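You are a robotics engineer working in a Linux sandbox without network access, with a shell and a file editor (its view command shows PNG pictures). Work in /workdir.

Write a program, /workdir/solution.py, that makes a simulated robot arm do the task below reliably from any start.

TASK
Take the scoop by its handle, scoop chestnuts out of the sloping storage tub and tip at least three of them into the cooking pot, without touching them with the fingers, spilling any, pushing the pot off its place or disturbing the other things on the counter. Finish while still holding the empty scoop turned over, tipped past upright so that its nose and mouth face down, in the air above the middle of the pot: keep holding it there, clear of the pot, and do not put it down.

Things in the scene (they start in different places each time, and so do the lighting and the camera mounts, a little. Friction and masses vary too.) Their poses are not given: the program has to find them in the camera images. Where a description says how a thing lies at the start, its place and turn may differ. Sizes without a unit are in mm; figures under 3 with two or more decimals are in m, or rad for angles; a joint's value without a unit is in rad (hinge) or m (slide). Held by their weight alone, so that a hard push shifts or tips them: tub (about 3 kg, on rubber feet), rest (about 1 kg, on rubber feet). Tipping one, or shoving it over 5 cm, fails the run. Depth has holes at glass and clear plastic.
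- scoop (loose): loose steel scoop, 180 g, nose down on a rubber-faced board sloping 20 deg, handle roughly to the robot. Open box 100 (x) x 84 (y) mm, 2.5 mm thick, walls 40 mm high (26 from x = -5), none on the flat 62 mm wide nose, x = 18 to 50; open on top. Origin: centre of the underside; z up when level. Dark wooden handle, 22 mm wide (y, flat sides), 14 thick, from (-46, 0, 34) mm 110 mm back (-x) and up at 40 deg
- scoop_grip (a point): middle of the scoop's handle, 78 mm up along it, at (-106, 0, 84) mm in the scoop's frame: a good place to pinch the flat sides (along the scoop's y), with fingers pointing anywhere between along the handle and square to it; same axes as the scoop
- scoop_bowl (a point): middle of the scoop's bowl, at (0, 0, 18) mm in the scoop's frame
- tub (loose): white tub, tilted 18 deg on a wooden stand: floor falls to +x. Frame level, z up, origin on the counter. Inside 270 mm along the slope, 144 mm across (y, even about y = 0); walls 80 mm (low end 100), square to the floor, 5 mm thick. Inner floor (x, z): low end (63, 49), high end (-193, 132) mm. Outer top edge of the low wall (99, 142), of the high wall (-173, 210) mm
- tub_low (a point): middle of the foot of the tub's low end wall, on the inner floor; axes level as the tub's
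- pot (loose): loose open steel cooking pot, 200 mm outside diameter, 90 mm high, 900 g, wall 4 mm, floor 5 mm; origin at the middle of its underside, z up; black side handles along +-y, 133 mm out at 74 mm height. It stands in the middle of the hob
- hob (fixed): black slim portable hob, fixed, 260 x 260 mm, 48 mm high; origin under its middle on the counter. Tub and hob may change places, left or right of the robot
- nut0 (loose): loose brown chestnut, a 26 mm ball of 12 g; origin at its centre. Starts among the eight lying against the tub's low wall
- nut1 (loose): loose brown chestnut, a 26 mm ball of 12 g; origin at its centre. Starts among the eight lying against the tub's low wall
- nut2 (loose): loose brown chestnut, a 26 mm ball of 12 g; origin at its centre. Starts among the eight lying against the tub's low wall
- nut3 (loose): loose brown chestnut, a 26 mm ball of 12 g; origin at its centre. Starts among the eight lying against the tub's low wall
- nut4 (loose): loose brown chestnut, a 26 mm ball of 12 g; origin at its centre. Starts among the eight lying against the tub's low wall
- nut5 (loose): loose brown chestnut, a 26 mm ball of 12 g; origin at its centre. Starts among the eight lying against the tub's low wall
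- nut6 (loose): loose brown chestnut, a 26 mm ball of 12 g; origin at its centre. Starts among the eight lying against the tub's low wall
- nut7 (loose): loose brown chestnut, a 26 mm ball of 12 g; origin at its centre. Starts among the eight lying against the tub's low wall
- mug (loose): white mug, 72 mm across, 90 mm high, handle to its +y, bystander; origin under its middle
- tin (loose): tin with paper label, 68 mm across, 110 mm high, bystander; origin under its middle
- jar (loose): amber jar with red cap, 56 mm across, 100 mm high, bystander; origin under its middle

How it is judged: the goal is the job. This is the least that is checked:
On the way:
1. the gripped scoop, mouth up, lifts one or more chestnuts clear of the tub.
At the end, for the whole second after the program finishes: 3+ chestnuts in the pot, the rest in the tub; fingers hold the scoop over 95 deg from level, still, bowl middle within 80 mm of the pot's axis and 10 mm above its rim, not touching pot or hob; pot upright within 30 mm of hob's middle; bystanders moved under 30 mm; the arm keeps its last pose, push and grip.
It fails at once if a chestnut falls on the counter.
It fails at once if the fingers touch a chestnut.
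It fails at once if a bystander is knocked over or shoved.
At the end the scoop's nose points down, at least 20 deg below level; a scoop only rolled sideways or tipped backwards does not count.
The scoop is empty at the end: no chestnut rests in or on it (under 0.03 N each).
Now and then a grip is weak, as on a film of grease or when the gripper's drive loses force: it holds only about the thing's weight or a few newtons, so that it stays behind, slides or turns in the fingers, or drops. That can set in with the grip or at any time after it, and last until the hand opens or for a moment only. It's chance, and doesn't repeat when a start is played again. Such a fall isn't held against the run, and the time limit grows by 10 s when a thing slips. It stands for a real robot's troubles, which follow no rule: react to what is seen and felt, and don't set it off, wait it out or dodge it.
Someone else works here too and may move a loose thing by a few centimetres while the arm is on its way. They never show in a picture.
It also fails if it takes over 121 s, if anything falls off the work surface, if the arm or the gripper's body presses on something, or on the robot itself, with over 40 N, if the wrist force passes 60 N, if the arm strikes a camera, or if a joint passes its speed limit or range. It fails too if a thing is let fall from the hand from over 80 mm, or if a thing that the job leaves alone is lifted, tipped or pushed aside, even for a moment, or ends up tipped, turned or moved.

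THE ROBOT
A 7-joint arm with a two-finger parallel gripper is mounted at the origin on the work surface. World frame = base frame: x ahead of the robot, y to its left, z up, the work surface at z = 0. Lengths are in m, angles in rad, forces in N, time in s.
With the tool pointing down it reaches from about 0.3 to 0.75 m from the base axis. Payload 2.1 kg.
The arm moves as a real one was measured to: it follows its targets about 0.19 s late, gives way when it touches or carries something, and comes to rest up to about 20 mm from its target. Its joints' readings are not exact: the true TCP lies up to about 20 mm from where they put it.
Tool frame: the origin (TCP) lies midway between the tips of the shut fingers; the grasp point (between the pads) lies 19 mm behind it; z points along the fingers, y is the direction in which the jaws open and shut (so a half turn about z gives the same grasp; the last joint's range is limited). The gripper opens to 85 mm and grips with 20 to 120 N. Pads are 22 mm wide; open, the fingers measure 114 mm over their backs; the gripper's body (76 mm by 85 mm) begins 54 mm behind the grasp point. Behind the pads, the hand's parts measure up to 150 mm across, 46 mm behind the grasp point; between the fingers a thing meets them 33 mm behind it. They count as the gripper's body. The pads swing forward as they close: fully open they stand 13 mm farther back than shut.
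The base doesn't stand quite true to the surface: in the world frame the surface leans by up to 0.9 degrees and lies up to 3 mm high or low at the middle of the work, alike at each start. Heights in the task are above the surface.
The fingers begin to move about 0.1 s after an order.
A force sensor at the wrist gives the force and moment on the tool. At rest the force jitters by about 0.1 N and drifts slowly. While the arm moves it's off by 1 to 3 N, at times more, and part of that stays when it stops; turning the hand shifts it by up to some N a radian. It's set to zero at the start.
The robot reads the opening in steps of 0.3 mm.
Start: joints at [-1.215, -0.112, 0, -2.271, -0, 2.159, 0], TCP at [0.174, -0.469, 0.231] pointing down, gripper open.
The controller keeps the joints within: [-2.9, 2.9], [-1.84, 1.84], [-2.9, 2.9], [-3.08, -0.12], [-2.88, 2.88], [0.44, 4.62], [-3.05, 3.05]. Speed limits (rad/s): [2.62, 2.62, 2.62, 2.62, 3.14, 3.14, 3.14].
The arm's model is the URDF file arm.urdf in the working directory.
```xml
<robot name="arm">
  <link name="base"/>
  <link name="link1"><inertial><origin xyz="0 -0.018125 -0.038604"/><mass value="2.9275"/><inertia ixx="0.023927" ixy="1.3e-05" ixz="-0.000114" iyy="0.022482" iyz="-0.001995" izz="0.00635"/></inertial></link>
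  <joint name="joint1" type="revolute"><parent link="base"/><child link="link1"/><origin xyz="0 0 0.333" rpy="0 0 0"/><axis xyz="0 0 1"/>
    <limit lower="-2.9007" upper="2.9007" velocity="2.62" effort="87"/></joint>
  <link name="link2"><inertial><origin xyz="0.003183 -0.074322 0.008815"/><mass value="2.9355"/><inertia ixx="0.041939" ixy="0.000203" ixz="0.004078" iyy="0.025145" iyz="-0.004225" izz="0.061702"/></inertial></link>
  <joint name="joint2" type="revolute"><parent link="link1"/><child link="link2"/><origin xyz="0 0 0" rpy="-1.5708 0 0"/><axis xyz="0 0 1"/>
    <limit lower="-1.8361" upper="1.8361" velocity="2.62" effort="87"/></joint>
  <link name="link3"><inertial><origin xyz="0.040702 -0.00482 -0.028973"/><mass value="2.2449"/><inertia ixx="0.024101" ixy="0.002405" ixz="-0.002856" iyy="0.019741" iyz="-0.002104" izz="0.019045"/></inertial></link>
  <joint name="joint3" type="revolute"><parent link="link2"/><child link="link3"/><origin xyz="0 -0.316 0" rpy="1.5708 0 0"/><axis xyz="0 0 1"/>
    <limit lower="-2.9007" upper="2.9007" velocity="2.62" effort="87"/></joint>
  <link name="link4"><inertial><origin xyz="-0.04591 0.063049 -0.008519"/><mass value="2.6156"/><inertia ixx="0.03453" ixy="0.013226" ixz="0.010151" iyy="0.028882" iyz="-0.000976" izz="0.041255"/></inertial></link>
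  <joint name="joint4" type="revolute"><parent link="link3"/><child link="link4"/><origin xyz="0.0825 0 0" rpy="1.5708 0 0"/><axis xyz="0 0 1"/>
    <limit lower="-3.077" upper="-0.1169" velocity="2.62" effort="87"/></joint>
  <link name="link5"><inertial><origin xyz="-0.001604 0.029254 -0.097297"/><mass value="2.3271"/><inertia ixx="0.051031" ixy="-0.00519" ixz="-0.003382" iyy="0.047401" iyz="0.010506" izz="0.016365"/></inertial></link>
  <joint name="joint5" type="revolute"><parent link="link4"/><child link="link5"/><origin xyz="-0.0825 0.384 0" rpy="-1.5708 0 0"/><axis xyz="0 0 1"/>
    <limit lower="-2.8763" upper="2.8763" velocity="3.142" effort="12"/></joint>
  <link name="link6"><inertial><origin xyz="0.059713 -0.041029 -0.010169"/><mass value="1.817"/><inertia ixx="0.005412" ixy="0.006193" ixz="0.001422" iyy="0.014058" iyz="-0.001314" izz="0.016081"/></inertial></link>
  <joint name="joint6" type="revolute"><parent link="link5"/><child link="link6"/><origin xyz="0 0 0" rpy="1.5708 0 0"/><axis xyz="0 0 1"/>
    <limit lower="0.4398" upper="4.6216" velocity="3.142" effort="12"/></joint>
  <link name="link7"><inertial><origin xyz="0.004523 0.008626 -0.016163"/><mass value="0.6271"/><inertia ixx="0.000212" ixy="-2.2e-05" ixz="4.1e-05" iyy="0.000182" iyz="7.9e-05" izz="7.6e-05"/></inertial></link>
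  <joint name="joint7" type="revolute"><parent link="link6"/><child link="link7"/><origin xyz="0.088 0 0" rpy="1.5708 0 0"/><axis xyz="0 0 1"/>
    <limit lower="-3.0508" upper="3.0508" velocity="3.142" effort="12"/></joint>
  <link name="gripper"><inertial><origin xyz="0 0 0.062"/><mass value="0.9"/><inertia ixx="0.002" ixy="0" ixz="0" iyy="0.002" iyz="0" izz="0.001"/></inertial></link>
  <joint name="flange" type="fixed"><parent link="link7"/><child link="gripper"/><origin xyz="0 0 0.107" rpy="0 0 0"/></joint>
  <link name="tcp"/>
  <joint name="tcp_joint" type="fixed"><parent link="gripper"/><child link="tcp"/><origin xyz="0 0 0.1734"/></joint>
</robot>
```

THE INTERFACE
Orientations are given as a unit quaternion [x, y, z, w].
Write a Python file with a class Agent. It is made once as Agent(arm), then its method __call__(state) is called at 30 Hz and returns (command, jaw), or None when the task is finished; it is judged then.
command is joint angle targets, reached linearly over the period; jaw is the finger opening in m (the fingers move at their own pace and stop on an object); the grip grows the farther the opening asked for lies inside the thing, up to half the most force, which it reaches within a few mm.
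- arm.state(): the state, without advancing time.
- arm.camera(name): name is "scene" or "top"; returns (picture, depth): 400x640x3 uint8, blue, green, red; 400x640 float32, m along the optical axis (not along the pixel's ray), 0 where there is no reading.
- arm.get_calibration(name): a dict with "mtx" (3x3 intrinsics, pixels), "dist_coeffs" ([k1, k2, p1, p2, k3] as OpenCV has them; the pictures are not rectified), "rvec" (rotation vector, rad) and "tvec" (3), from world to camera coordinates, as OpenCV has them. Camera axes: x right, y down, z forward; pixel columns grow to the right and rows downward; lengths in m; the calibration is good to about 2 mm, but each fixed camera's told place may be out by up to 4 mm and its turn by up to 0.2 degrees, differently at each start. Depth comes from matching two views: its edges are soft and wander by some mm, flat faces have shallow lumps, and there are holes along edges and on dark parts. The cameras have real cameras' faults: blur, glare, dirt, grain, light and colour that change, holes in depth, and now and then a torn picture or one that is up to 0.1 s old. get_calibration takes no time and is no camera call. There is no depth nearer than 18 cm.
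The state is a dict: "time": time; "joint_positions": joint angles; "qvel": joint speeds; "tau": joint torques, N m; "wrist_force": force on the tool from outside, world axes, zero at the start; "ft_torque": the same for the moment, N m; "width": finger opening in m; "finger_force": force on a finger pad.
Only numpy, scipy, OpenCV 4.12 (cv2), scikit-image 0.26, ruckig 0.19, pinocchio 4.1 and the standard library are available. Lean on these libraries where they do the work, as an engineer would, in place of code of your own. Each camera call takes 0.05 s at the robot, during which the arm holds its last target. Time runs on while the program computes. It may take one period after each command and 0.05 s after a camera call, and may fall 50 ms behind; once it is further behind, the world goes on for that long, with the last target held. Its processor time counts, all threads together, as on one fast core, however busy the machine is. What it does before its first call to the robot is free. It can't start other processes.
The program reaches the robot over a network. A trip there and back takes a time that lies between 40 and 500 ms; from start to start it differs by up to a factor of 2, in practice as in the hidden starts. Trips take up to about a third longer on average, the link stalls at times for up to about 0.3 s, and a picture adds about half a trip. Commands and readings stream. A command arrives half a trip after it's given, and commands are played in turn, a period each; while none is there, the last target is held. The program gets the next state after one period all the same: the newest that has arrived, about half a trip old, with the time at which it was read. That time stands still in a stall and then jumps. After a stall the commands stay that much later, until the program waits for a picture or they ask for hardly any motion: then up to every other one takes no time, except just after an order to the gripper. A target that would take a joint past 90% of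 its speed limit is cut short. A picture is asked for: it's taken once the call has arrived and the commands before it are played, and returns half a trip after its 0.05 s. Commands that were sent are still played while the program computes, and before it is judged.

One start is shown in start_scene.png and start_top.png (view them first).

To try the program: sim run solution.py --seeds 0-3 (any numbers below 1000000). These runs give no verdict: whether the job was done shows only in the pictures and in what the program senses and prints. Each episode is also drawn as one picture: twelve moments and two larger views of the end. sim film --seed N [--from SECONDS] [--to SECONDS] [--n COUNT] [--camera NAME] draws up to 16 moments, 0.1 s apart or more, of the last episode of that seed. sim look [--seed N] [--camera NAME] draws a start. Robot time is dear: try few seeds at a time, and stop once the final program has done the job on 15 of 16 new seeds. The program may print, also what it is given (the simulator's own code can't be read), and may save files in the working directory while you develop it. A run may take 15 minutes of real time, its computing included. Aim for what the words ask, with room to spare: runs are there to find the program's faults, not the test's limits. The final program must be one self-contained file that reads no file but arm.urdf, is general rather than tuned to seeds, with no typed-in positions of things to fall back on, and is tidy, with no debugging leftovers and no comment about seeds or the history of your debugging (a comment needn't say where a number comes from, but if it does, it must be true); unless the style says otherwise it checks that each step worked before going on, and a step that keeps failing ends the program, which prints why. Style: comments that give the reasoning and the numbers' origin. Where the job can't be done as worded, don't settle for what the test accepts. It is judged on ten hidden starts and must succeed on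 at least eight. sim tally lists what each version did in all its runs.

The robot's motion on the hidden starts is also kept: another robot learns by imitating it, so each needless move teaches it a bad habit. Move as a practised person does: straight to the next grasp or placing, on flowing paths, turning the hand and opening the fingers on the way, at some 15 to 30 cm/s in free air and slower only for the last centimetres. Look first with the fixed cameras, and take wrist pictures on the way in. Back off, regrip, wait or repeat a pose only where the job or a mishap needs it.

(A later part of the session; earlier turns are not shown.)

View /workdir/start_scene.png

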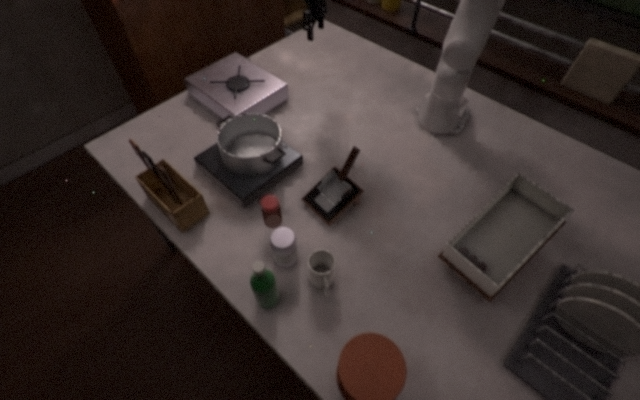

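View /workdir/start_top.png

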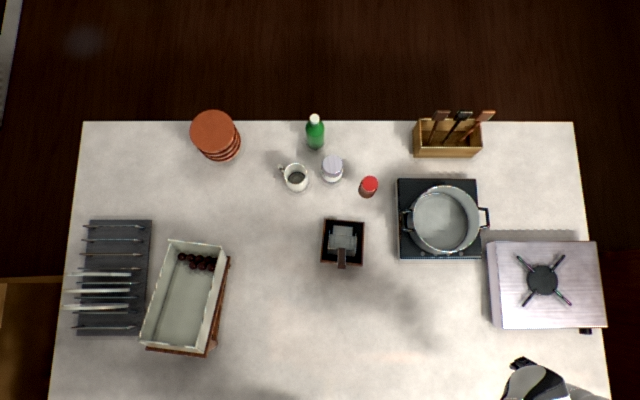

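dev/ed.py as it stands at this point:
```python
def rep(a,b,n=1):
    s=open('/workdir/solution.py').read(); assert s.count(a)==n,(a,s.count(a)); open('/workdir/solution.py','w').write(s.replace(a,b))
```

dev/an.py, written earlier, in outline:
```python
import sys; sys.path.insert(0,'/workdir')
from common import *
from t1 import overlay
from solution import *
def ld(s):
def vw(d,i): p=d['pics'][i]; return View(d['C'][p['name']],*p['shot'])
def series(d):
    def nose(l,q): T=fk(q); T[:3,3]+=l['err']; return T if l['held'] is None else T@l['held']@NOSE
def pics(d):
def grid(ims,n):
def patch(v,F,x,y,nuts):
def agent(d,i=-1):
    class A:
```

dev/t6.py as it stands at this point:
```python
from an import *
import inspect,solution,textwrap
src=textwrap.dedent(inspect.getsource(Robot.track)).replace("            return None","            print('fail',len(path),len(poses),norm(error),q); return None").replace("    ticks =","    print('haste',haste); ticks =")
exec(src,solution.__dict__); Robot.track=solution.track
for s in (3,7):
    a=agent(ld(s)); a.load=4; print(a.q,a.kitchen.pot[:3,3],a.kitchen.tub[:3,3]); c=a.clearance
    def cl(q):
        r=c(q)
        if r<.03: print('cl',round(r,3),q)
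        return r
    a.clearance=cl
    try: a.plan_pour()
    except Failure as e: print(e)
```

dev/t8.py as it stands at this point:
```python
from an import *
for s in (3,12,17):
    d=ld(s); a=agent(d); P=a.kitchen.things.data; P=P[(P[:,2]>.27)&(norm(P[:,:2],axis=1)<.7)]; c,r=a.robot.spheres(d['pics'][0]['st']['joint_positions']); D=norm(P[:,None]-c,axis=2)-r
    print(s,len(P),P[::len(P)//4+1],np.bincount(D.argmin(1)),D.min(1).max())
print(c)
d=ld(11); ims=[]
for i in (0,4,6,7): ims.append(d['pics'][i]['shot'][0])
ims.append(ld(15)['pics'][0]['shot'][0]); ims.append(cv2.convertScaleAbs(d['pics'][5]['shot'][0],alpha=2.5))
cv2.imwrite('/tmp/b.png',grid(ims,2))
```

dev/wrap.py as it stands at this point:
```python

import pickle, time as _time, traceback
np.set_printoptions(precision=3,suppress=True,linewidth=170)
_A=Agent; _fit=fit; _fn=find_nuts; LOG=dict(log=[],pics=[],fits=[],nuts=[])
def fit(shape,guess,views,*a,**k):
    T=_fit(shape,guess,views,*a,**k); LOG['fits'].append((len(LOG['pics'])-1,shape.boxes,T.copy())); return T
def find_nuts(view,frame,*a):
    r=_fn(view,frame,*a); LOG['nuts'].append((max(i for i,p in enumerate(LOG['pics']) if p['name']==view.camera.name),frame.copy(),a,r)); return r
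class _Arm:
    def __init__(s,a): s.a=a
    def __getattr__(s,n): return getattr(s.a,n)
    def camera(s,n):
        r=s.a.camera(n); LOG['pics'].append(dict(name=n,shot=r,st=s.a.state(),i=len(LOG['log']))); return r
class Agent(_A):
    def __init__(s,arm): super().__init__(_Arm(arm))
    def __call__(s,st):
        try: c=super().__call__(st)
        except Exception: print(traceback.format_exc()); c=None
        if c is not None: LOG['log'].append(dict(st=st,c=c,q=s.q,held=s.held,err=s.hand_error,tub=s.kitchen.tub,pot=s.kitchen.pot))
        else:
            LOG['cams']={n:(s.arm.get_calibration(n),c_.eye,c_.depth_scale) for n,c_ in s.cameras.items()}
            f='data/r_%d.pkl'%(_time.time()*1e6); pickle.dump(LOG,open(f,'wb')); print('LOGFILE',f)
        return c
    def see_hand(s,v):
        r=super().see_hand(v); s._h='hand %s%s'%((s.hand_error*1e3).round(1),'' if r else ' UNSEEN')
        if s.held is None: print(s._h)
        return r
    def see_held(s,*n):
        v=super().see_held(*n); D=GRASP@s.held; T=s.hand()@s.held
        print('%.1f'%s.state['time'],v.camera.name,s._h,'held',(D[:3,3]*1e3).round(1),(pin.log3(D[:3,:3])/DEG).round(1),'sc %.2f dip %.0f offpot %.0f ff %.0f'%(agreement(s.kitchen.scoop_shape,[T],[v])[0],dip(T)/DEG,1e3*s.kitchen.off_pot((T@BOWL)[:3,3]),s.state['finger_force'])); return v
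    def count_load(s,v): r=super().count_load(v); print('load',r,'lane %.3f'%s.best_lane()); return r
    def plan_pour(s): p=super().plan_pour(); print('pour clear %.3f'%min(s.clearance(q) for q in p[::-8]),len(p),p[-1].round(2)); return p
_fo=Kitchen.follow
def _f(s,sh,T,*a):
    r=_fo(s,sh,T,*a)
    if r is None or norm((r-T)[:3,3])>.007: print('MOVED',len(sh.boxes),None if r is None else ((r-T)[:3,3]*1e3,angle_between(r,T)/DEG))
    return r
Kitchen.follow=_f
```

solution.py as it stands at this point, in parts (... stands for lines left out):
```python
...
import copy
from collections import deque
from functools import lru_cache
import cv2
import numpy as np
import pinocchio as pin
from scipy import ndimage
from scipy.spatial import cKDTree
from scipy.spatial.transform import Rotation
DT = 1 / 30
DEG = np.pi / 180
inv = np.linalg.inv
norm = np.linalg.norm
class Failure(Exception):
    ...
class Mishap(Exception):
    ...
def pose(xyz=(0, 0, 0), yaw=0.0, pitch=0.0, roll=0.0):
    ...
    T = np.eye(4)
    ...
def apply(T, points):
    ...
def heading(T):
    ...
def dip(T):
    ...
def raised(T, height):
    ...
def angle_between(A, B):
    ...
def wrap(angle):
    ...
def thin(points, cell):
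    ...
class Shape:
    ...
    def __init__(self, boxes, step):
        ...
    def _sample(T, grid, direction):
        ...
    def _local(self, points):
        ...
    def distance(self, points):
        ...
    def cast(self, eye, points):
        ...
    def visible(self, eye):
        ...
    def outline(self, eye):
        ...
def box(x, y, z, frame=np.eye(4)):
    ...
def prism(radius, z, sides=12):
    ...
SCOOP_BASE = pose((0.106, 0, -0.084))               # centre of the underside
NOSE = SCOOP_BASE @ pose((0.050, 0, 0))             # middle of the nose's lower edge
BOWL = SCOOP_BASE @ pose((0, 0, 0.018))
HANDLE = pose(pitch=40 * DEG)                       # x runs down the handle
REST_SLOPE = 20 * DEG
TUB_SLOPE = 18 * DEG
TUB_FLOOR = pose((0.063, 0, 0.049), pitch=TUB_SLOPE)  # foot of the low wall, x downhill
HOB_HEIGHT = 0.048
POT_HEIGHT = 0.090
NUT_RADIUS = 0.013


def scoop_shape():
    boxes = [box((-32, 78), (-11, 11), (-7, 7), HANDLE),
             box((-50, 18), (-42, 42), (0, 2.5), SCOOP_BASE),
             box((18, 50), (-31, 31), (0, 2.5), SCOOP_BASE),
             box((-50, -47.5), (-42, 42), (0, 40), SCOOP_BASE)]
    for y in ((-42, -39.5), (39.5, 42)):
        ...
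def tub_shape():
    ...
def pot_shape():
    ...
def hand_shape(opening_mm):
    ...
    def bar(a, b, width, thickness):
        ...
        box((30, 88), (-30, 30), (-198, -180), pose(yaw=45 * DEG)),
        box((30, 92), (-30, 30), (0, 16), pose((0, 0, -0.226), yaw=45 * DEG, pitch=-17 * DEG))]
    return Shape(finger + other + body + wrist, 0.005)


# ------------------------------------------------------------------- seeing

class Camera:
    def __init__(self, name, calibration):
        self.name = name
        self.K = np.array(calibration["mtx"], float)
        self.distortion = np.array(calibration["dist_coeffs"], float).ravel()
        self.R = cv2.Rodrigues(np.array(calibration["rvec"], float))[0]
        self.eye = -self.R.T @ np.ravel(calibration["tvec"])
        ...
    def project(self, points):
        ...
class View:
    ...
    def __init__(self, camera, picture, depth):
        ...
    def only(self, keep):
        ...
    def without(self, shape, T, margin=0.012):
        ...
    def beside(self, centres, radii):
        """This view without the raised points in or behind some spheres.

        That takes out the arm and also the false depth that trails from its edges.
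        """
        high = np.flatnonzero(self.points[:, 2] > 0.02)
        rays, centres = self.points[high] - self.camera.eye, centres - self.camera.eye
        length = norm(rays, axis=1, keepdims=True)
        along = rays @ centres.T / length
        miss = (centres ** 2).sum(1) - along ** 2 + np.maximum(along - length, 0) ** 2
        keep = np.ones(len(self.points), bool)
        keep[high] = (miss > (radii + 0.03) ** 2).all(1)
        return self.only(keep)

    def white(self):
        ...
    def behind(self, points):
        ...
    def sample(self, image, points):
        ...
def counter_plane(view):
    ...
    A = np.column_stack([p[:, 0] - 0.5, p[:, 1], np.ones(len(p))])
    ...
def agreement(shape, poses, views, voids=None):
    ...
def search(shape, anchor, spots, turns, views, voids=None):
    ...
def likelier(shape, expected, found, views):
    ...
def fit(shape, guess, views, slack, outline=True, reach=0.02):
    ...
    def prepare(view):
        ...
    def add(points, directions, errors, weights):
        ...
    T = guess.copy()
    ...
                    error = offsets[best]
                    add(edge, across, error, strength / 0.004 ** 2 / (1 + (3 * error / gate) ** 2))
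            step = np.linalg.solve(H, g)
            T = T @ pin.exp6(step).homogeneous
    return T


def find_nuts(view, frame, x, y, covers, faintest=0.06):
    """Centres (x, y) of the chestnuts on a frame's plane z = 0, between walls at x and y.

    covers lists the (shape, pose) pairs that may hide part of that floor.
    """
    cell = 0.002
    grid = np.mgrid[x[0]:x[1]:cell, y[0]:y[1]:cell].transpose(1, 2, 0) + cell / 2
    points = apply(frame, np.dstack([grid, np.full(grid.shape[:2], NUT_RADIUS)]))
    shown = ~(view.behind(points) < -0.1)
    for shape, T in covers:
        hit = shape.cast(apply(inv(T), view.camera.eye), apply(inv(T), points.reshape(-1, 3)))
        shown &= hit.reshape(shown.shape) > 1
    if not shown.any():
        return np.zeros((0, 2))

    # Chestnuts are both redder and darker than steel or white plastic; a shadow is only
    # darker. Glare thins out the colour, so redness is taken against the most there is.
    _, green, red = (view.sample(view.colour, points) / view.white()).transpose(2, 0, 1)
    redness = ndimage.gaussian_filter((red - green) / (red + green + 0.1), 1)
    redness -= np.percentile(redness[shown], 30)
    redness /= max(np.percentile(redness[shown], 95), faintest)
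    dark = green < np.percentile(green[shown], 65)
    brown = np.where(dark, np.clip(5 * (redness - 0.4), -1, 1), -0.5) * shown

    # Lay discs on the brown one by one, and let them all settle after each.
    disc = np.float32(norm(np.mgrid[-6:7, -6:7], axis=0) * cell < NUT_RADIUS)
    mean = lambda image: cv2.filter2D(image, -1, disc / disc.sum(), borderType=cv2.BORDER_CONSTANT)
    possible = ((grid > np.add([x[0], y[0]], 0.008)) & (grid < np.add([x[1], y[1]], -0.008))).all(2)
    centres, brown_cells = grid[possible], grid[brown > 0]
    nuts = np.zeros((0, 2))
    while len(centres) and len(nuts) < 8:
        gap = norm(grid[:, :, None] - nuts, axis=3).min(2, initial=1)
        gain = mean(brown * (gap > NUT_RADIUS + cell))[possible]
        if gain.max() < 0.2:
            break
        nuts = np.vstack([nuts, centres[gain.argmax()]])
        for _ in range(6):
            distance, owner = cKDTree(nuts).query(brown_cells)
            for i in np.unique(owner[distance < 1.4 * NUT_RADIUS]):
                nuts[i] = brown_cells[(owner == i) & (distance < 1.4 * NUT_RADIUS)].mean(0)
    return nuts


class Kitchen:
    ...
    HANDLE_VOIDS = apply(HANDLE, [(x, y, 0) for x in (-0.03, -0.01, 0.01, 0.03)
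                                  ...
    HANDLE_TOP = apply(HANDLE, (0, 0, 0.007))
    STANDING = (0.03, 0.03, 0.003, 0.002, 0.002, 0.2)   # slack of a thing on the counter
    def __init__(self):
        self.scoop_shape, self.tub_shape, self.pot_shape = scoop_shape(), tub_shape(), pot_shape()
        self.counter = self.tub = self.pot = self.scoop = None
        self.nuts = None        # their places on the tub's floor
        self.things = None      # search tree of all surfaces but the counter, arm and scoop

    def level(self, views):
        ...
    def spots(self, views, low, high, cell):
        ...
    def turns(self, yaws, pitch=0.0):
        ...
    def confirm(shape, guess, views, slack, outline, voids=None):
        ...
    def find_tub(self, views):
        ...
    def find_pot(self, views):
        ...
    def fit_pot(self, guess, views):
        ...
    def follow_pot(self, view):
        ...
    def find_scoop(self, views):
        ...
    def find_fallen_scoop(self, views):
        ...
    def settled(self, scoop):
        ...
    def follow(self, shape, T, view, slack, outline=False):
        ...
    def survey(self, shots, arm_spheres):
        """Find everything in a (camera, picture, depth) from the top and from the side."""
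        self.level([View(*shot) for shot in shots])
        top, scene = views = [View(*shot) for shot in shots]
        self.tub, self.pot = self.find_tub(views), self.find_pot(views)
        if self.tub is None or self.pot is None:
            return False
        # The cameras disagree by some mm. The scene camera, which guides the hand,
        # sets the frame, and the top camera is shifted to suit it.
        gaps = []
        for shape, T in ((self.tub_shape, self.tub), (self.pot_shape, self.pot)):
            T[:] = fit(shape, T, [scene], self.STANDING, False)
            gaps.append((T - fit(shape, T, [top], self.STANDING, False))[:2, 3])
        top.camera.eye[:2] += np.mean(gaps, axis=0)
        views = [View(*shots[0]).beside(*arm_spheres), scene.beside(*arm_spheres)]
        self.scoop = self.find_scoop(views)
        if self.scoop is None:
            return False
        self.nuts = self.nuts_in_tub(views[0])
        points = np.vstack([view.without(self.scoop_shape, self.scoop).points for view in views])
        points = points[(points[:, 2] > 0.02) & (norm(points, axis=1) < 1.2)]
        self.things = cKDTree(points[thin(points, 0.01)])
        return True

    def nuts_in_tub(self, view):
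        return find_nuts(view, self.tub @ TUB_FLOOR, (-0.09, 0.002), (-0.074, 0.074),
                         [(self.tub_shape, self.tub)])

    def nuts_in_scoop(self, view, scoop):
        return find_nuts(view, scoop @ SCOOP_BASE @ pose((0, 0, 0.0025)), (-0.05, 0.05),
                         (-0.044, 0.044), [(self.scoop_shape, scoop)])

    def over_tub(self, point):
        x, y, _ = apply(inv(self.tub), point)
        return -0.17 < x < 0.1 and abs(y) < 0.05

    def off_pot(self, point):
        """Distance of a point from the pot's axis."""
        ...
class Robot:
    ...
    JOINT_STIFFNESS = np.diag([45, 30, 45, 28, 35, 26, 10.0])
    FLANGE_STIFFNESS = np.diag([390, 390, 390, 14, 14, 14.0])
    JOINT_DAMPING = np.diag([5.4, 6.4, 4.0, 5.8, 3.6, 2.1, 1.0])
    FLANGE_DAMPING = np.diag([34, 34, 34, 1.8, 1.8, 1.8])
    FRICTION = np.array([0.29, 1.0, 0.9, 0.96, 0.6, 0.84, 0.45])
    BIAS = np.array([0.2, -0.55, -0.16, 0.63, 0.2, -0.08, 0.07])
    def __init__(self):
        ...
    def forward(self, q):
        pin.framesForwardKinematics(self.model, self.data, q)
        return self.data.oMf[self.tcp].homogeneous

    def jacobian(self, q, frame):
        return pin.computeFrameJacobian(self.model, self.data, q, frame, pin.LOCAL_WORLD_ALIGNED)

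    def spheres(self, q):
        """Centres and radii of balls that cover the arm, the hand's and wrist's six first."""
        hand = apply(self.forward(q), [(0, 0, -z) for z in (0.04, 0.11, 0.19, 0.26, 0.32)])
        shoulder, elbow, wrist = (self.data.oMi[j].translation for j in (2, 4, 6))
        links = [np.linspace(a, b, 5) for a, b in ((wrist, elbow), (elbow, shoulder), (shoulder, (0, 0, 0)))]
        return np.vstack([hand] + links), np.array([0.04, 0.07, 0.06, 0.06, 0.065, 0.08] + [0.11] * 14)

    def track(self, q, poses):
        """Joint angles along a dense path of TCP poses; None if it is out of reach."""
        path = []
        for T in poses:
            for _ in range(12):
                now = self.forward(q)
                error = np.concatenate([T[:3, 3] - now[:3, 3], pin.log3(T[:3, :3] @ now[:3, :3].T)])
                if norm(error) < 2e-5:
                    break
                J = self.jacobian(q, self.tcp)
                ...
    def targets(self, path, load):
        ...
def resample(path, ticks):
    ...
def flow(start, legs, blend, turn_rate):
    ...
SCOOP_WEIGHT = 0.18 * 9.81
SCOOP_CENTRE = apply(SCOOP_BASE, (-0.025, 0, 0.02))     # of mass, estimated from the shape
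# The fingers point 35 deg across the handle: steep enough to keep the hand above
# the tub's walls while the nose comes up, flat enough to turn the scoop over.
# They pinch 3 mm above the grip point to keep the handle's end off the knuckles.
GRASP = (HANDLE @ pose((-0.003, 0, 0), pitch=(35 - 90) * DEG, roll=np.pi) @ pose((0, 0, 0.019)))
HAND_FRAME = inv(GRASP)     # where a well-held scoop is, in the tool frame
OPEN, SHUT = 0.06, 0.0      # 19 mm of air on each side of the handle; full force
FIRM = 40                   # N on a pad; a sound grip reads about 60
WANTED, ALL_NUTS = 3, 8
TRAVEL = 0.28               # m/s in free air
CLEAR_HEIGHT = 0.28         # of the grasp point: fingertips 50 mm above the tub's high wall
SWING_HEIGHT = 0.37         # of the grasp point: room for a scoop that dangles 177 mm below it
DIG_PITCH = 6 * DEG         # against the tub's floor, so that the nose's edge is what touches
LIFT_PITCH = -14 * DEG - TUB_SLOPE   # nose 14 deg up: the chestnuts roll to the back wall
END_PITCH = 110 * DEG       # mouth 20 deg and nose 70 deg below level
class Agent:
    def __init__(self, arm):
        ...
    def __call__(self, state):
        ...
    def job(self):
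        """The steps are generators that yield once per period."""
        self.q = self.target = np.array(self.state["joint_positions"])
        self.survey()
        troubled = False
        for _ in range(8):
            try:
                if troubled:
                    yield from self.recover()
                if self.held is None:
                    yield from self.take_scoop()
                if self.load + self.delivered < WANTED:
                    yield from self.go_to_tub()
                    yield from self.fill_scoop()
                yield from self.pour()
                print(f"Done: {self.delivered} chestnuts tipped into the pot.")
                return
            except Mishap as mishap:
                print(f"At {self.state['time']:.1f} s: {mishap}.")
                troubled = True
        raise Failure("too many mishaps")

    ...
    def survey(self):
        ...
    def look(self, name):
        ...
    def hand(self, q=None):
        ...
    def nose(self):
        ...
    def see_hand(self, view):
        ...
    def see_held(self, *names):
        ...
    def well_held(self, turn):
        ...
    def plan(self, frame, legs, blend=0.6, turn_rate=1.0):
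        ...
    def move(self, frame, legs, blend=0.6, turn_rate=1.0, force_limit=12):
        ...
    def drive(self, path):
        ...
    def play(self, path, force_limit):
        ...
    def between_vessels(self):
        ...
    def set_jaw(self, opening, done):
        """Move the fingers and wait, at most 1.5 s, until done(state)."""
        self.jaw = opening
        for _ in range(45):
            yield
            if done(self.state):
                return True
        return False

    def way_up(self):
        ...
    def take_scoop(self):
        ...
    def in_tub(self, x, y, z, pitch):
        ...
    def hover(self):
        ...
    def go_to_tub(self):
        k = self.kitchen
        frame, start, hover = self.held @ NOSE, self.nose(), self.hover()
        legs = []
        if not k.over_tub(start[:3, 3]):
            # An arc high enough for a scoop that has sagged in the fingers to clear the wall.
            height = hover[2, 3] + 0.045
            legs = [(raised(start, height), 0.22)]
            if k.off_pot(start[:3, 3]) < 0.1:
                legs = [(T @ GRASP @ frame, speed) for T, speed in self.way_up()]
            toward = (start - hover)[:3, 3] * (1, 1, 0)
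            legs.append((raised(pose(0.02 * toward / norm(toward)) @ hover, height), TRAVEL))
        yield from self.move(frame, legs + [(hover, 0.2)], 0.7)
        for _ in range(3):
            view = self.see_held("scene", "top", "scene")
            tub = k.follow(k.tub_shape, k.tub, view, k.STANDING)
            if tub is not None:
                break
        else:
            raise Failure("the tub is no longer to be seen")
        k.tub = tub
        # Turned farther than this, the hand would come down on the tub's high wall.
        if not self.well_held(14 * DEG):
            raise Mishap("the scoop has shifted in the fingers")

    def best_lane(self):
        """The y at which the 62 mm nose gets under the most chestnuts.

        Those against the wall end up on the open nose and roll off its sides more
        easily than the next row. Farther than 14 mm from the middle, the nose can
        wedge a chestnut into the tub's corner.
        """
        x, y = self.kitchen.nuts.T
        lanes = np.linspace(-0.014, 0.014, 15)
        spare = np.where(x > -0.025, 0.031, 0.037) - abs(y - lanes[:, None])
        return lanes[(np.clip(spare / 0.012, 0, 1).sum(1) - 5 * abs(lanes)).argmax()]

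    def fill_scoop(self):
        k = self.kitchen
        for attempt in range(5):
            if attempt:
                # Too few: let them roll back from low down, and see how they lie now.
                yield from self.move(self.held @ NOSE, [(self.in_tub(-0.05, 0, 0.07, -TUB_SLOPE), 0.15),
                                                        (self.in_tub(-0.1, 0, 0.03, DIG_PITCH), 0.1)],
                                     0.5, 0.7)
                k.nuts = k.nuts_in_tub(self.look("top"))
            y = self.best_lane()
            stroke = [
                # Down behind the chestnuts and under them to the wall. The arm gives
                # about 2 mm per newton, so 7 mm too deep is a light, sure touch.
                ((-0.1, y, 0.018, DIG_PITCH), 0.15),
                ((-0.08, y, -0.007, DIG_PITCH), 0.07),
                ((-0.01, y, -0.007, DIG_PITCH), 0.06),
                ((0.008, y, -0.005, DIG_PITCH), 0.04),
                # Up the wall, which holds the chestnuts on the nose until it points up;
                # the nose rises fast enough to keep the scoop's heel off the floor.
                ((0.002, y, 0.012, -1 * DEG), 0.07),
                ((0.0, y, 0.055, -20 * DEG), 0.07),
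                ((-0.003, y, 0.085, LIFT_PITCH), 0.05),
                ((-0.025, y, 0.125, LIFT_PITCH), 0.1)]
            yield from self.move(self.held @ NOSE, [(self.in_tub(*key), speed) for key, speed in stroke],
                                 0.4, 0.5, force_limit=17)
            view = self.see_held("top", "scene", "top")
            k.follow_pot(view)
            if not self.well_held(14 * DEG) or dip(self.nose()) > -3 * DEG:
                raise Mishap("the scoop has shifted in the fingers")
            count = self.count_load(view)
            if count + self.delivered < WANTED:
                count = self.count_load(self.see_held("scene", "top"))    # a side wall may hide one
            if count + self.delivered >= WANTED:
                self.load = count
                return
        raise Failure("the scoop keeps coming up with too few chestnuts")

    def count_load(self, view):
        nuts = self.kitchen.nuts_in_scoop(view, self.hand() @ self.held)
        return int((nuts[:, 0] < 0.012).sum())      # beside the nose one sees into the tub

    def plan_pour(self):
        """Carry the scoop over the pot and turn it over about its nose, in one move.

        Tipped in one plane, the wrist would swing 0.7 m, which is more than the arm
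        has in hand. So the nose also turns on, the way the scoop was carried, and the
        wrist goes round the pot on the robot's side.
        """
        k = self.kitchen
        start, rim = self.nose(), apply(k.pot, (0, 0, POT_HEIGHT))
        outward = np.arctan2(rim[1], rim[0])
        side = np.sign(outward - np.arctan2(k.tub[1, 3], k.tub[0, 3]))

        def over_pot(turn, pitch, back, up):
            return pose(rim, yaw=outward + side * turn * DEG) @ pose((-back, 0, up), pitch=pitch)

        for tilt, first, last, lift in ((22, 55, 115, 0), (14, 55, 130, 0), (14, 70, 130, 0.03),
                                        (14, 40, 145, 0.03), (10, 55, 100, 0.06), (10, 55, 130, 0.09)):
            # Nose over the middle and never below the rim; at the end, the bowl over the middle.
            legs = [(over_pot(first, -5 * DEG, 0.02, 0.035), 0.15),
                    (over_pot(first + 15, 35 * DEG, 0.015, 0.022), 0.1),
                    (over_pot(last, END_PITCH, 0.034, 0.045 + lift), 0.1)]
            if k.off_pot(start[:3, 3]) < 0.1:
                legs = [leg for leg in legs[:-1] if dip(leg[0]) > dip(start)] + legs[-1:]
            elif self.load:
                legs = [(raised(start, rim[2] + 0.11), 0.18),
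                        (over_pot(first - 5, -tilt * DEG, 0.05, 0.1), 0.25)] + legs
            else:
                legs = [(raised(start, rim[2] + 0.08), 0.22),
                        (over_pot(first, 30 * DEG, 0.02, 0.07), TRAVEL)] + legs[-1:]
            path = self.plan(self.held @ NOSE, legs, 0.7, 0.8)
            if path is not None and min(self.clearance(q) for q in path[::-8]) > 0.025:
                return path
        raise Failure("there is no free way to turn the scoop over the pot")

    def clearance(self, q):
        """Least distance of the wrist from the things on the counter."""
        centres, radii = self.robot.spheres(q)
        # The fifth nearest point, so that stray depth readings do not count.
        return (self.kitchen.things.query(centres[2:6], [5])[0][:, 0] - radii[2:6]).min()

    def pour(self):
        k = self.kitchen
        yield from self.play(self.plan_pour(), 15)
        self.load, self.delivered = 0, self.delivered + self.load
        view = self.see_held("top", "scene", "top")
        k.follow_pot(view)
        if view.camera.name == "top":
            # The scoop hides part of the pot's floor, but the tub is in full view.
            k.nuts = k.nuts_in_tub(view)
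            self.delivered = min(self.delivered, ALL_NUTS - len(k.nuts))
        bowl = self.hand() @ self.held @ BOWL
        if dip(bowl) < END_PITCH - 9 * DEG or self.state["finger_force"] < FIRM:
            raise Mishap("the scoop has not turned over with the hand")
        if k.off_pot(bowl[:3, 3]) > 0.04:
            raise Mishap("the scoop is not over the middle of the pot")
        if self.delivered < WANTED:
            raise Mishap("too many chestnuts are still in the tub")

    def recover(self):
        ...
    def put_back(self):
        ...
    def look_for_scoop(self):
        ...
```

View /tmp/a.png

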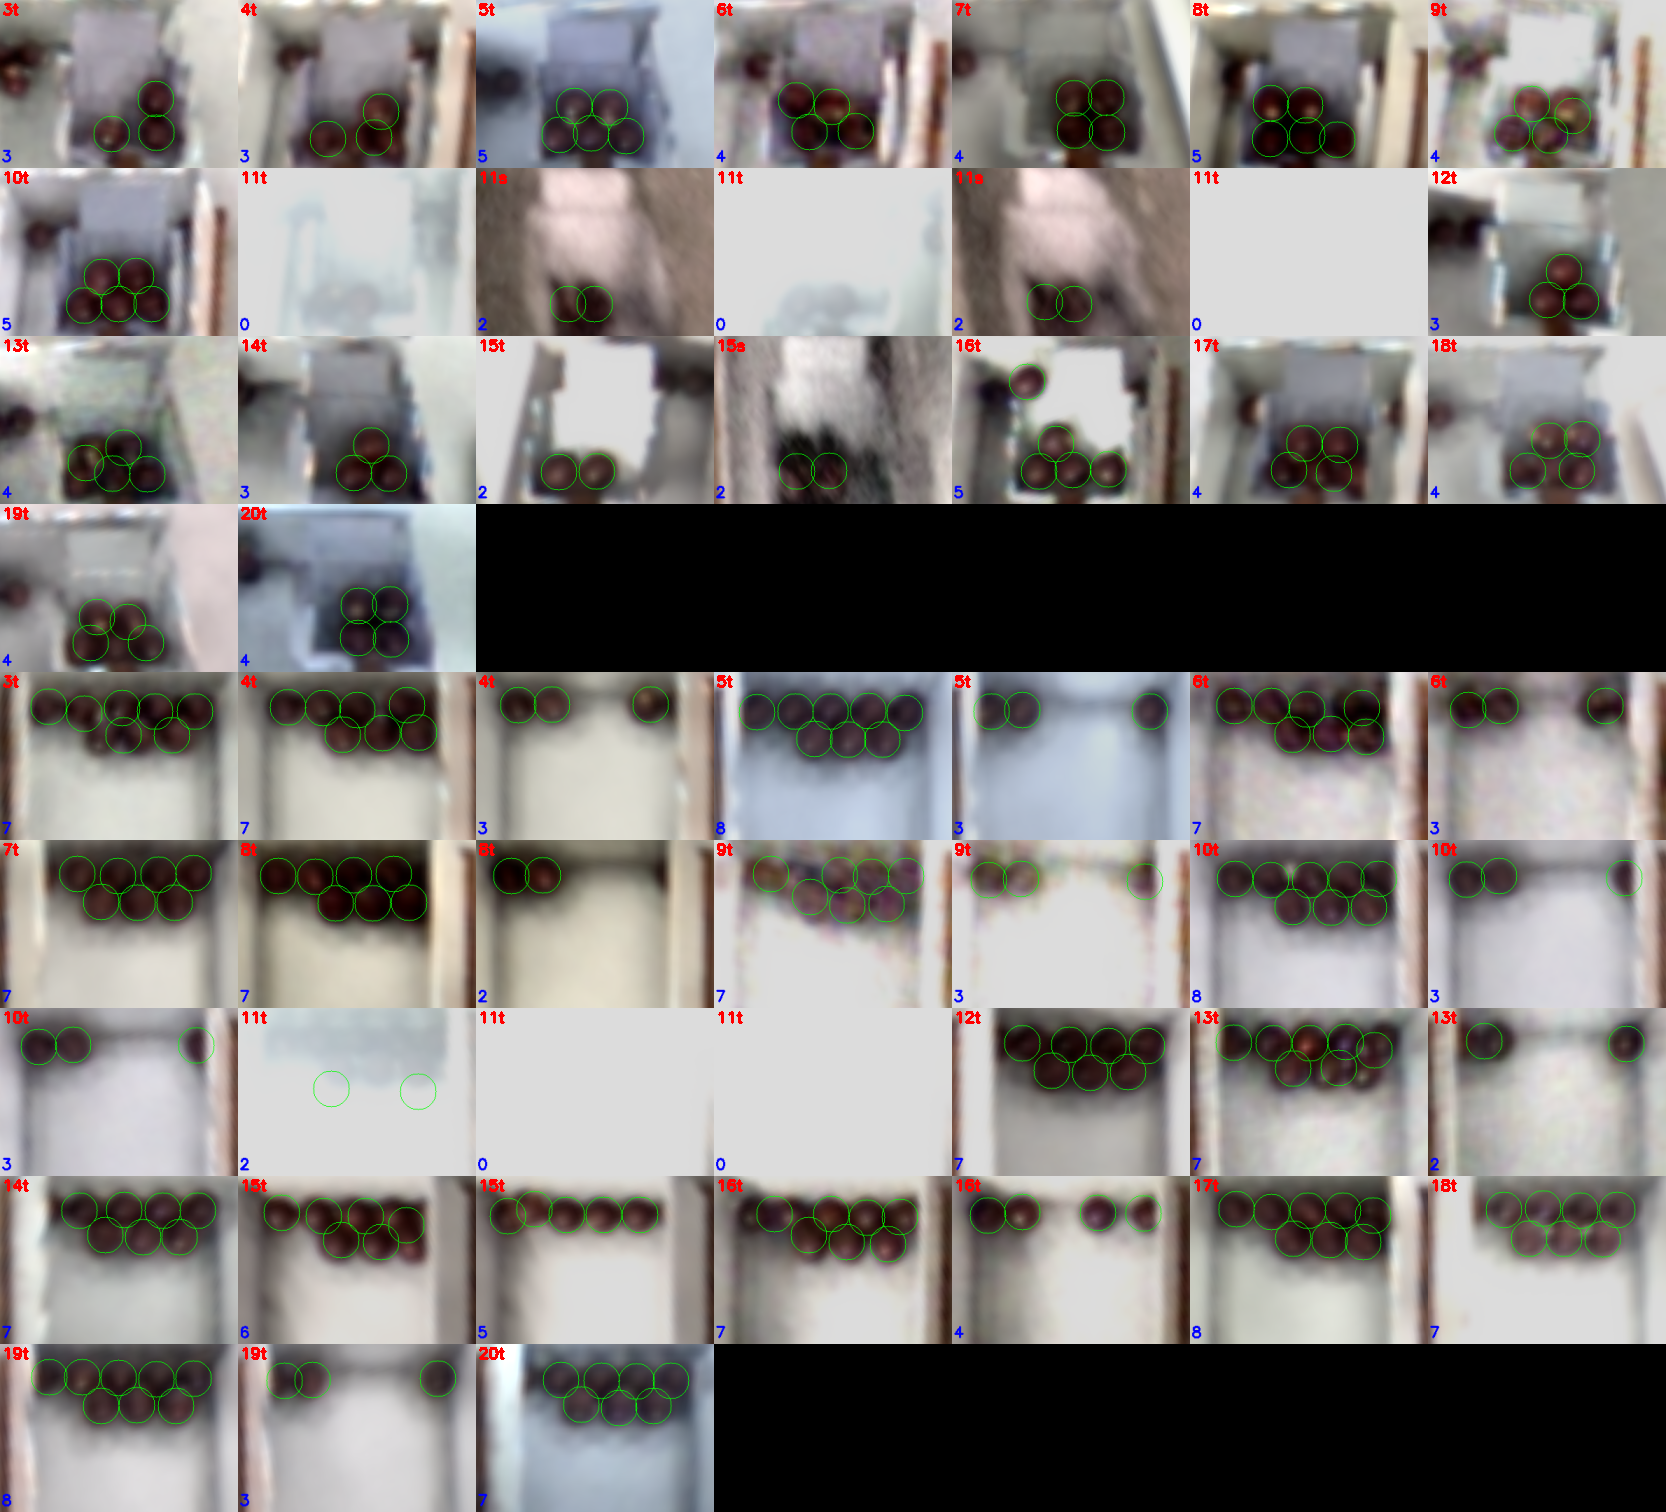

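```bash
cd /workdir/dev; export OMP_NUM_THREADS=1 OPENBLAS_NUM_THREADS=1; python - <<'E'
from ed import rep
s=open('../solution.py').read()
def cut(a,b): s=open('../solution.py').read(); return s[s.index(a):s.index(b)]
rep(cut('def find_nuts','    if not shown.any()'),'''def floor_patch(view, frame, x, y, cover):
    """Look at the layer of chestnuts on a frame's plane z = 0, within limits x and y.

    Returns a grid of (x, y), its colours, and which cells show: not hidden by the
    arm or by cover, the (shape, pose) of the vessel itself.
    """
    grid = np.mgrid[x[0]:x[1]:CELL, y[0]:y[1]:CELL].transpose(1, 2, 0) + CELL / 2
    points = apply(frame, np.dstack([grid, np.full(grid.shape[:2], NUT_RADIUS)]))
    shape, T = cover
    hit = shape.cast(apply(inv(T), view.camera.eye), apply(inv(T), points.reshape(-1, 3)))
    shown = (hit.reshape(grid.shape[:2]) > 1) & ~(view.behind(points) < -0.1)
    return grid, view.sample(view.colour, points) / view.white(), shown


def find_nuts(view, frame, x, y, cover):
    """Centres (x, y) of the chestnuts that are plain to see in a floor_patch."""
    grid, colour, shown = floor_patch(view, frame, x, y, cover)
''')
rep("(view.sample(view.colour, points) / view.white()).transpose","colour.transpose")
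rep("95), faintest)","95), 0.06)")
rep("axis=0) * cell <","axis=0) * CELL <"); rep("NUT_RADIUS + cell","NUT_RADIUS + CELL")
rep("NUT_RADIUS = 0.013\n","NUT_RADIUS = 0.013\nALL_NUTS = 8\n"); rep("WANTED, ALL_NUTS = 3, 8","WANTED = 3"); rep("len(nuts) < 8","len(nuts) < ALL_NUTS")
rep("class Camera:","CELL = 0.002    # of the grids on which chestnuts are looked for\n\n\nclass Camera:")
rep('''    mean = lambda image: cv2.filter2D(image, -1, disc / disc.sum(), borderType=cv2.BORDER_CONSTANT)
''','')
rep("gain = mean(brown * (gap > NUT_RADIUS + CELL))[possible]","gain = cv2.filter2D(brown * (gap > NUT_RADIUS + CELL), -1, disc / disc.sum(),\n                            borderType=cv2.BORDER_CONSTANT)[possible]")
rep(cut('    def nuts_in_tub','    def over_tub'),'''    def choose_lane(self, view):
        """Aim the scoop at the middle of the second row of chestnuts.

        Five fill the row along the low wall; the others lie in its hollows and just
        fit between the scoop's walls. Farther than 12 mm from the tub's middle, the
        nose is apt to wedge a chestnut into the corner.
        """
        grid, colour, shown = floor_patch(view, self.tub @ TUB_FLOOR, (-0.09, 0), (-0.07, 0.07),
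                                          (self.tub_shape, self.tub))
        self.lane = 0.0
        row = abs(grid[:, 0, 0] + 0.038) < 0.006
        y, seen = grid[0, :, 1], shown[row].all(0)
        if seen.mean() > 0.4:
            nut, floor = np.percentile(colour[shown, 1], (15, 75))
            dark = np.clip(1.5 - 2.5 * (colour[row, :, 1] - nut) / (floor - nut + 0.01), 0, 1).mean(0)
            dark = np.interp(y, y[seen], dark[seen])    # the row goes on behind a wall
            lanes = np.linspace(-0.012, 0.012, 13)
            catch = (abs(y - lanes[:, None]) < 0.04) @ dark * CELL
            self.lane = lanes[(catch - 0.1 * abs(lanes)).argmax()]

    def nuts_in_tub(self, view):
        return len(find_nuts(view, self.tub @ TUB_FLOOR, (-0.09, 0.002), (-0.074, 0.074),
                             (self.tub_shape, self.tub)))

    def nuts_in_scoop(self, view, scoop):
        nuts = find_nuts(view, scoop @ SCOOP_BASE @ pose((0, 0, 0.0025)), (-0.05, 0.05),
                         (-0.044, 0.044), (self.scoop_shape, scoop))
        return int((nuts[:, 0] < 0.012).sum())      # beside the nose one sees into the tub

''')
rep("            dark = np.interp(y,","            seen = ndimage.binary_erosion(seen, iterations=2)   # a wall's blurred edge\n            dark = np.interp(y,")
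rep("        y, seen = grid[0, :, 1], shown[row].all(0)\n","        y = grid[0, :, 1]\n        seen = ndimage.binary_erosion(shown[row].all(0), iterations=2)  # less a wall's blurred edge\n")
rep("            seen = ndimage.binary_erosion(seen, iterations=2)   # a wall's blurred edge\n","")
rep("self.nuts = self.nuts_in_tub(views[0])","self.choose_lane(views[0])")
rep("self.nuts = None        # their places on the tub's floor","self.lane = 0.0         # the y in the tub along which to scoop")
rep(cut('    def best_lane','    def fill_scoop'),'')
rep('''k.nuts = k.nuts_in_tub(self.look("top"))
            y = self.best_lane()''','''k.choose_lane(self.look("top"))
            y = k.lane''')
rep(cut('            count = self.count_load(view)','    def plan_pour'),'''            count = k.nuts_in_scoop(view, self.hand() @ self.held)
            if count == 0:      # glare may have blinded that camera
                view = self.see_held("scene", "top")
                count = k.nuts_in_scoop(view, self.hand() @ self.held)
            if count and (attempt or count + self.delivered >= WANTED - 1):
                self.load = count
                return
        raise Failure("the scoop keeps coming up empty")

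''')
rep("for attempt in range(5):","for attempt in range(4):")
rep("# Too few: let","# Too few for a trip: let")
rep('''            if k.off_pot(start[:3, 3]) < 0.1:
                legs = [leg''','''            if self.load + self.delivered < WANTED:     # only empty it: there are more to fetch
                legs[-1] = (over_pot(first + 15, 45 * DEG, 0.015, 0.035), 0.04)
            if k.off_pot(start[:3, 3]) < 0.1:
                legs = [leg''')
rep('''            k.nuts = k.nuts_in_tub(view)
            self.delivered = min(self.delivered, ALL_NUTS - len(k.nuts))
''','''            self.delivered = min(self.delivered, ALL_NUTS - k.nuts_in_tub(view))
            k.choose_lane(view)
        if self.delivered < WANTED:
            return False
''')
rep('''        if self.delivered < WANTED:
            raise Mishap("too many chestnuts are still in the tub")
''','''        return True
''')
rep('''    def pour(self):
''','''    def pour(self):
        """Tip the load into the pot; returns whether the job is done."""
''')
rep('''                if troubled:
                    yield from self.recover()
''','''                if troubled:
                    yield from self.recover()
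                    troubled = False
''')
rep('''                if self.load + self.delivered < WANTED:
                    yield''','''                if not self.load and self.delivered < WANTED:
                    yield''')
rep('''                yield from self.pour()
                print(f"Done: {self.delivered} chestnuts tipped into the pot.")
                return
''','''                if (yield from self.pour()):
                    print(f"Done: at least {self.delivered} chestnuts tipped into the pot.")
                    return
''')
rep('''            if k.off_pot(start[:3, 3]) < 0.1:
                legs = [(T @''','''            if dip(start) > 60 * DEG:
                legs = [(T @''')
rep(cut('    def spheres','    def track'),'''    def spheres(self, q):
        """Centres and radii of balls that cover the hand (2), the wrist (7) and the arm."""
        hand = apply(self.forward(q), [(0, 0, -z) for z in (0.04, 0.11, 0.19, 0.26, 0.32)]
                     + [(0.045, 0.045, -0.19)])
        wrist = apply(self.data.oMi[5].homogeneous, [(0, 0, 0), (0, 0.08, 0), (0, 0.08, -0.1)])
        shoulder, elbow = (self.data.oMi[j].translation for j in (2, 4))
        links = [np.linspace(a, b, 5)[1:] for a, b in ((wrist[0], elbow), (elbow, shoulder),
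                                                       (shoulder, np.zeros(3)))]
        radii = [0.05, 0.07, 0.055, 0.06, 0.065, 0.04, 0.07, 0.065, 0.055] + [0.11] * 12
        return np.vstack([hand, wrist] + links), np.array(radii)

''')
rep("centres[2:6], [5])[0][:, 0] - radii[2:6]","centres[2:9], [5])[0][:, 0] - radii[2:9]")
rep("points = points[(points[:, 2] > 0.02) & (norm(points, axis=1) < 1.2)]","points = points[(points[:, 2] > 0.02) & (norm(points, axis=1) < 1.2)]")
rep("for q in path[::-8]) > 0.025","for q in path[:len(path) // 3:-8]) > 0.02")
E
sed -i '/def count_load/d; s/for q in p\[::-8\]/for q in p[:len(p)\/\/3:-8]/; s/print(.pour clear %.3f.%/print("load",s.load,"lane",round(s.kitchen.lane,3),"pour clear %.3f"%/' wrap.py
cat > t6.py <<'E'
from an import *
import time
for s in sys.argv[1:]:
    d=ld(s); i=[p['i'] for p in d['pics'][2:] if p['name']=='top'][int(s)<3]-1; a=agent(d,i); a.load=4; P=a.kitchen.things.data; n=((P[:,2]>.27)&(norm(P[:,:2],axis=1)<.7)).sum(); t=time.time()
    try: p=a.plan_pour(); print(s,'lane %.3f'%a.kitchen.lane,n,'%.2fs cl %.3f %.3f'%(time.time()-t,min(a.clearance(q) for q in p[::-8]),a.clearance(p[-1])),p[-1],a.kitchen.pot[:2,3])
    except Failure as e: print(s,n,e)
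E
python t6.py $(seq 0 20)
```

```text
Error:   File arm.urdf does not exist
         at line 58 in /project/urdfdom/urdf_parser/src/model.cpp
Traceback (most recent call last):
  File "/workdir/dev/t6.py", line 4, in <module>
    d=ld(s); i=[p['i'] for p in d['pics'][2:] if p['name']=='top'][int(s)<3]-1; a=agent(d,i); a.load=4; P=a.kitchen.things.data; n=((P[:,2]>.27)&(norm(P[:,:2],axis=1)<.7)).sum(); t=time.time()
                                                                                  ~~~~~^^^^^
  File "/workdir/dev/an.py", line 40, in agent
    a=Agent(A()); a.q=d['pics'][0]['st']['joint_positions']; a.kitchen.survey([(a.cameras[p['name']],*p['shot']) for p in d['pics'][:2]],a.robot.spheres(a.q))
  File "/workdir/solution.py", line 749, in __init__
    self.robot, self.kitchen = Robot(), Kitchen()
                               ~~~~~^^
  File "/workdir/solution.py", line 635, in __init__
    self.model = pin.buildModelFromUrdf("arm.urdf")
                 ~~~~~~~~~~~~~~~~~~~~~~^^^^^^^^^^^^
ValueError: The file arm.urdf does not contain a valid URDF model.
```

```bash
cd /workdir; export OMP_NUM_THREADS=1 OPENBLAS_NUM_THREADS=1; python dev/t6.py $(seq 0 20)
```

```text
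0 lane -0.012 0 0.02s cl 0.113 0.139 [-0.96  0.41 -0.05 -2.06  1.5   1.39  0.66] [ 0.57 -0.22]
1 lane -0.012 17 0.02s cl 0.120 0.120 [ 1.21  0.39  0.06 -2.07 -1.51  1.34 -0.67] [0.51 0.36]
2 lane -0.012 0 0.02s cl 0.114 0.146 [-0.97  0.39 -0.07 -2.06  1.49  1.37  0.69] [ 0.56 -0.22]
3 lane -0.012 0 0.02s cl 0.114 0.114 [ 1.15  0.41  0.04 -2.04 -1.49  1.35 -0.69] [0.52 0.32]
4 lane -0.012 0 0.02s cl 0.114 0.144 [-1.17  0.46  0.02 -1.94  1.49  1.45  0.74] [ 0.54 -0.34]
5 lane -0.012 0 0.03s cl 0.117 0.117 [ 1.3   0.41  0.02 -2.03 -1.49  1.39 -0.68] [0.48 0.39]
6 lane -0.012 0 0.03s cl 0.119 0.130 [-1.14  0.58  0.14 -1.78  1.49  1.49  0.79] [ 0.62 -0.31]
7 lane -0.012 0 0.02s cl 0.118 0.139 [ 0.95  0.38  0.05 -2.06 -1.5   1.38 -0.69] [0.57 0.23]
8 lane -0.012 3 0.03s cl 0.124 0.128 [-1.23  0.63  0.18 -1.7   1.48  1.49  0.83] [ 0.61 -0.36]
9 lane -0.012 0 0.03s cl 0.119 0.129 [-1.2   0.57  0.14 -1.8   1.49  1.48  0.78] [ 0.59 -0.34]
10 lane -0.012 0 0.03s cl 0.121 0.144 [-1.12  0.45 -0.   -1.99  1.49  1.37  0.69] [ 0.55 -0.29]
11 lane -0.012 0 0.02s cl 0.122 0.159 [-1.12  0.29 -0.23 -2.25  1.39  1.26  0.58] [ 0.44 -0.28]
12 lane -0.012 5 0.03s cl 0.102 0.102 [ 1.19  0.45 -0.   -1.98 -1.53  1.37 -0.71] [0.54 0.35]
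13 lane -0.012 0 0.03s cl 0.107 0.107 [ 1.05  0.47 -0.04 -1.95 -1.52  1.42 -0.71] [0.59 0.26]
14 lane -0.012 0 0.02s cl 0.109 0.109 [ 1.06  0.48 -0.04 -1.91 -1.53  1.4  -0.76] [0.6  0.28]
15 lane -0.012 0 0.03s cl 0.117 0.142 [-1.11  0.51  0.06 -1.88  1.51  1.44  0.76] [ 0.59 -0.3 ]
16 lane -0.010 12 0.02s cl 0.107 0.169 [-1.03  0.27 -0.24 -2.26  1.37  1.27  0.59] [ 0.46 -0.24]
17 lane -0.012 0 0.02s cl 0.115 0.170 [-0.99  0.22 -0.29 -2.3   1.37  1.3   0.6 ] [ 0.45 -0.24]
18 lane -0.012 1 0.02s cl 0.118 0.118 [ 0.97  0.53 -0.11 -1.84 -1.52  1.47 -0.78] [0.66 0.21]
19 lane -0.012 0 0.03s cl 0.114 0.124 [ 1.27  0.37  0.05 -2.07 -1.49  1.38 -0.7 ] [0.47 0.39]
20 lane -0.012 0 0.03s cl 0.108 0.108 [ 1.19  0.41  0.04 -2.03 -1.5   1.36 -0.7 ] [0.51 0.35]
```

```bash
cd /workdir; export OMP_NUM_THREADS=1 OPENBLAS_NUM_THREADS=1; sed -i 's/(3,12,17)/(1,12,16)/; /^print(c)/,$d' dev/t8.py; python dev/t8.py; sed -i 's/(radii + 0.03) \*\* 2/(radii + 0.05) ** 2/' solution.py; python dev/t6.py 1 8 12 16 18 3 7 | cut -c1-50; wc -l solution.py; grep -n "^def \|^class " solution.py | awk '{print $2}' | sort | uniq -d
```

```text
1 17 [[ 0.25 -0.43  0.28]
 [ 0.14  0.03  0.34]
 [ 0.14  0.04  0.34]
 [ 0.13  0.05  0.36]] [ 0  2  0  0  0  0  0  0  0  0  0  0  0  0  0  0 15] 0.03398966578477154
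12 5 [[ 0.25 -0.43  0.28]
 [ 0.25 -0.42  0.29]
 [ 0.25 -0.42  0.29]] [0 5] 0.03286679403981135
16 12 [[ 0.25 -0.43  0.29]
 [ 0.14  0.02  0.34]
 [ 0.13  0.06  0.35]] [ 0  2  0  0  0  0  0  0  0  0  0  0  0  0  0  0 10] 0.03251822610830997
1 lane -0.012 0 0.02s cl 0.120 0.120 [ 1.21  0.39 
8 lane -0.012 0 0.03s cl 0.124 0.128 [-1.23  0.63 
12 lane -0.012 0 0.02s cl 0.102 0.102 [ 1.19  0.45
16 lane -0.010 0 0.02s cl 0.121 0.173 [-1.03  0.27
18 lane -0.012 0 0.02s cl 0.118 0.118 [ 0.97  0.53
3 lane -0.012 0 0.02s cl 0.114 0.114 [ 1.15  0.41 
7 lane -0.012 0 0.03s cl 0.118 0.139 [ 0.95  0.38 
1142 solution.py
```

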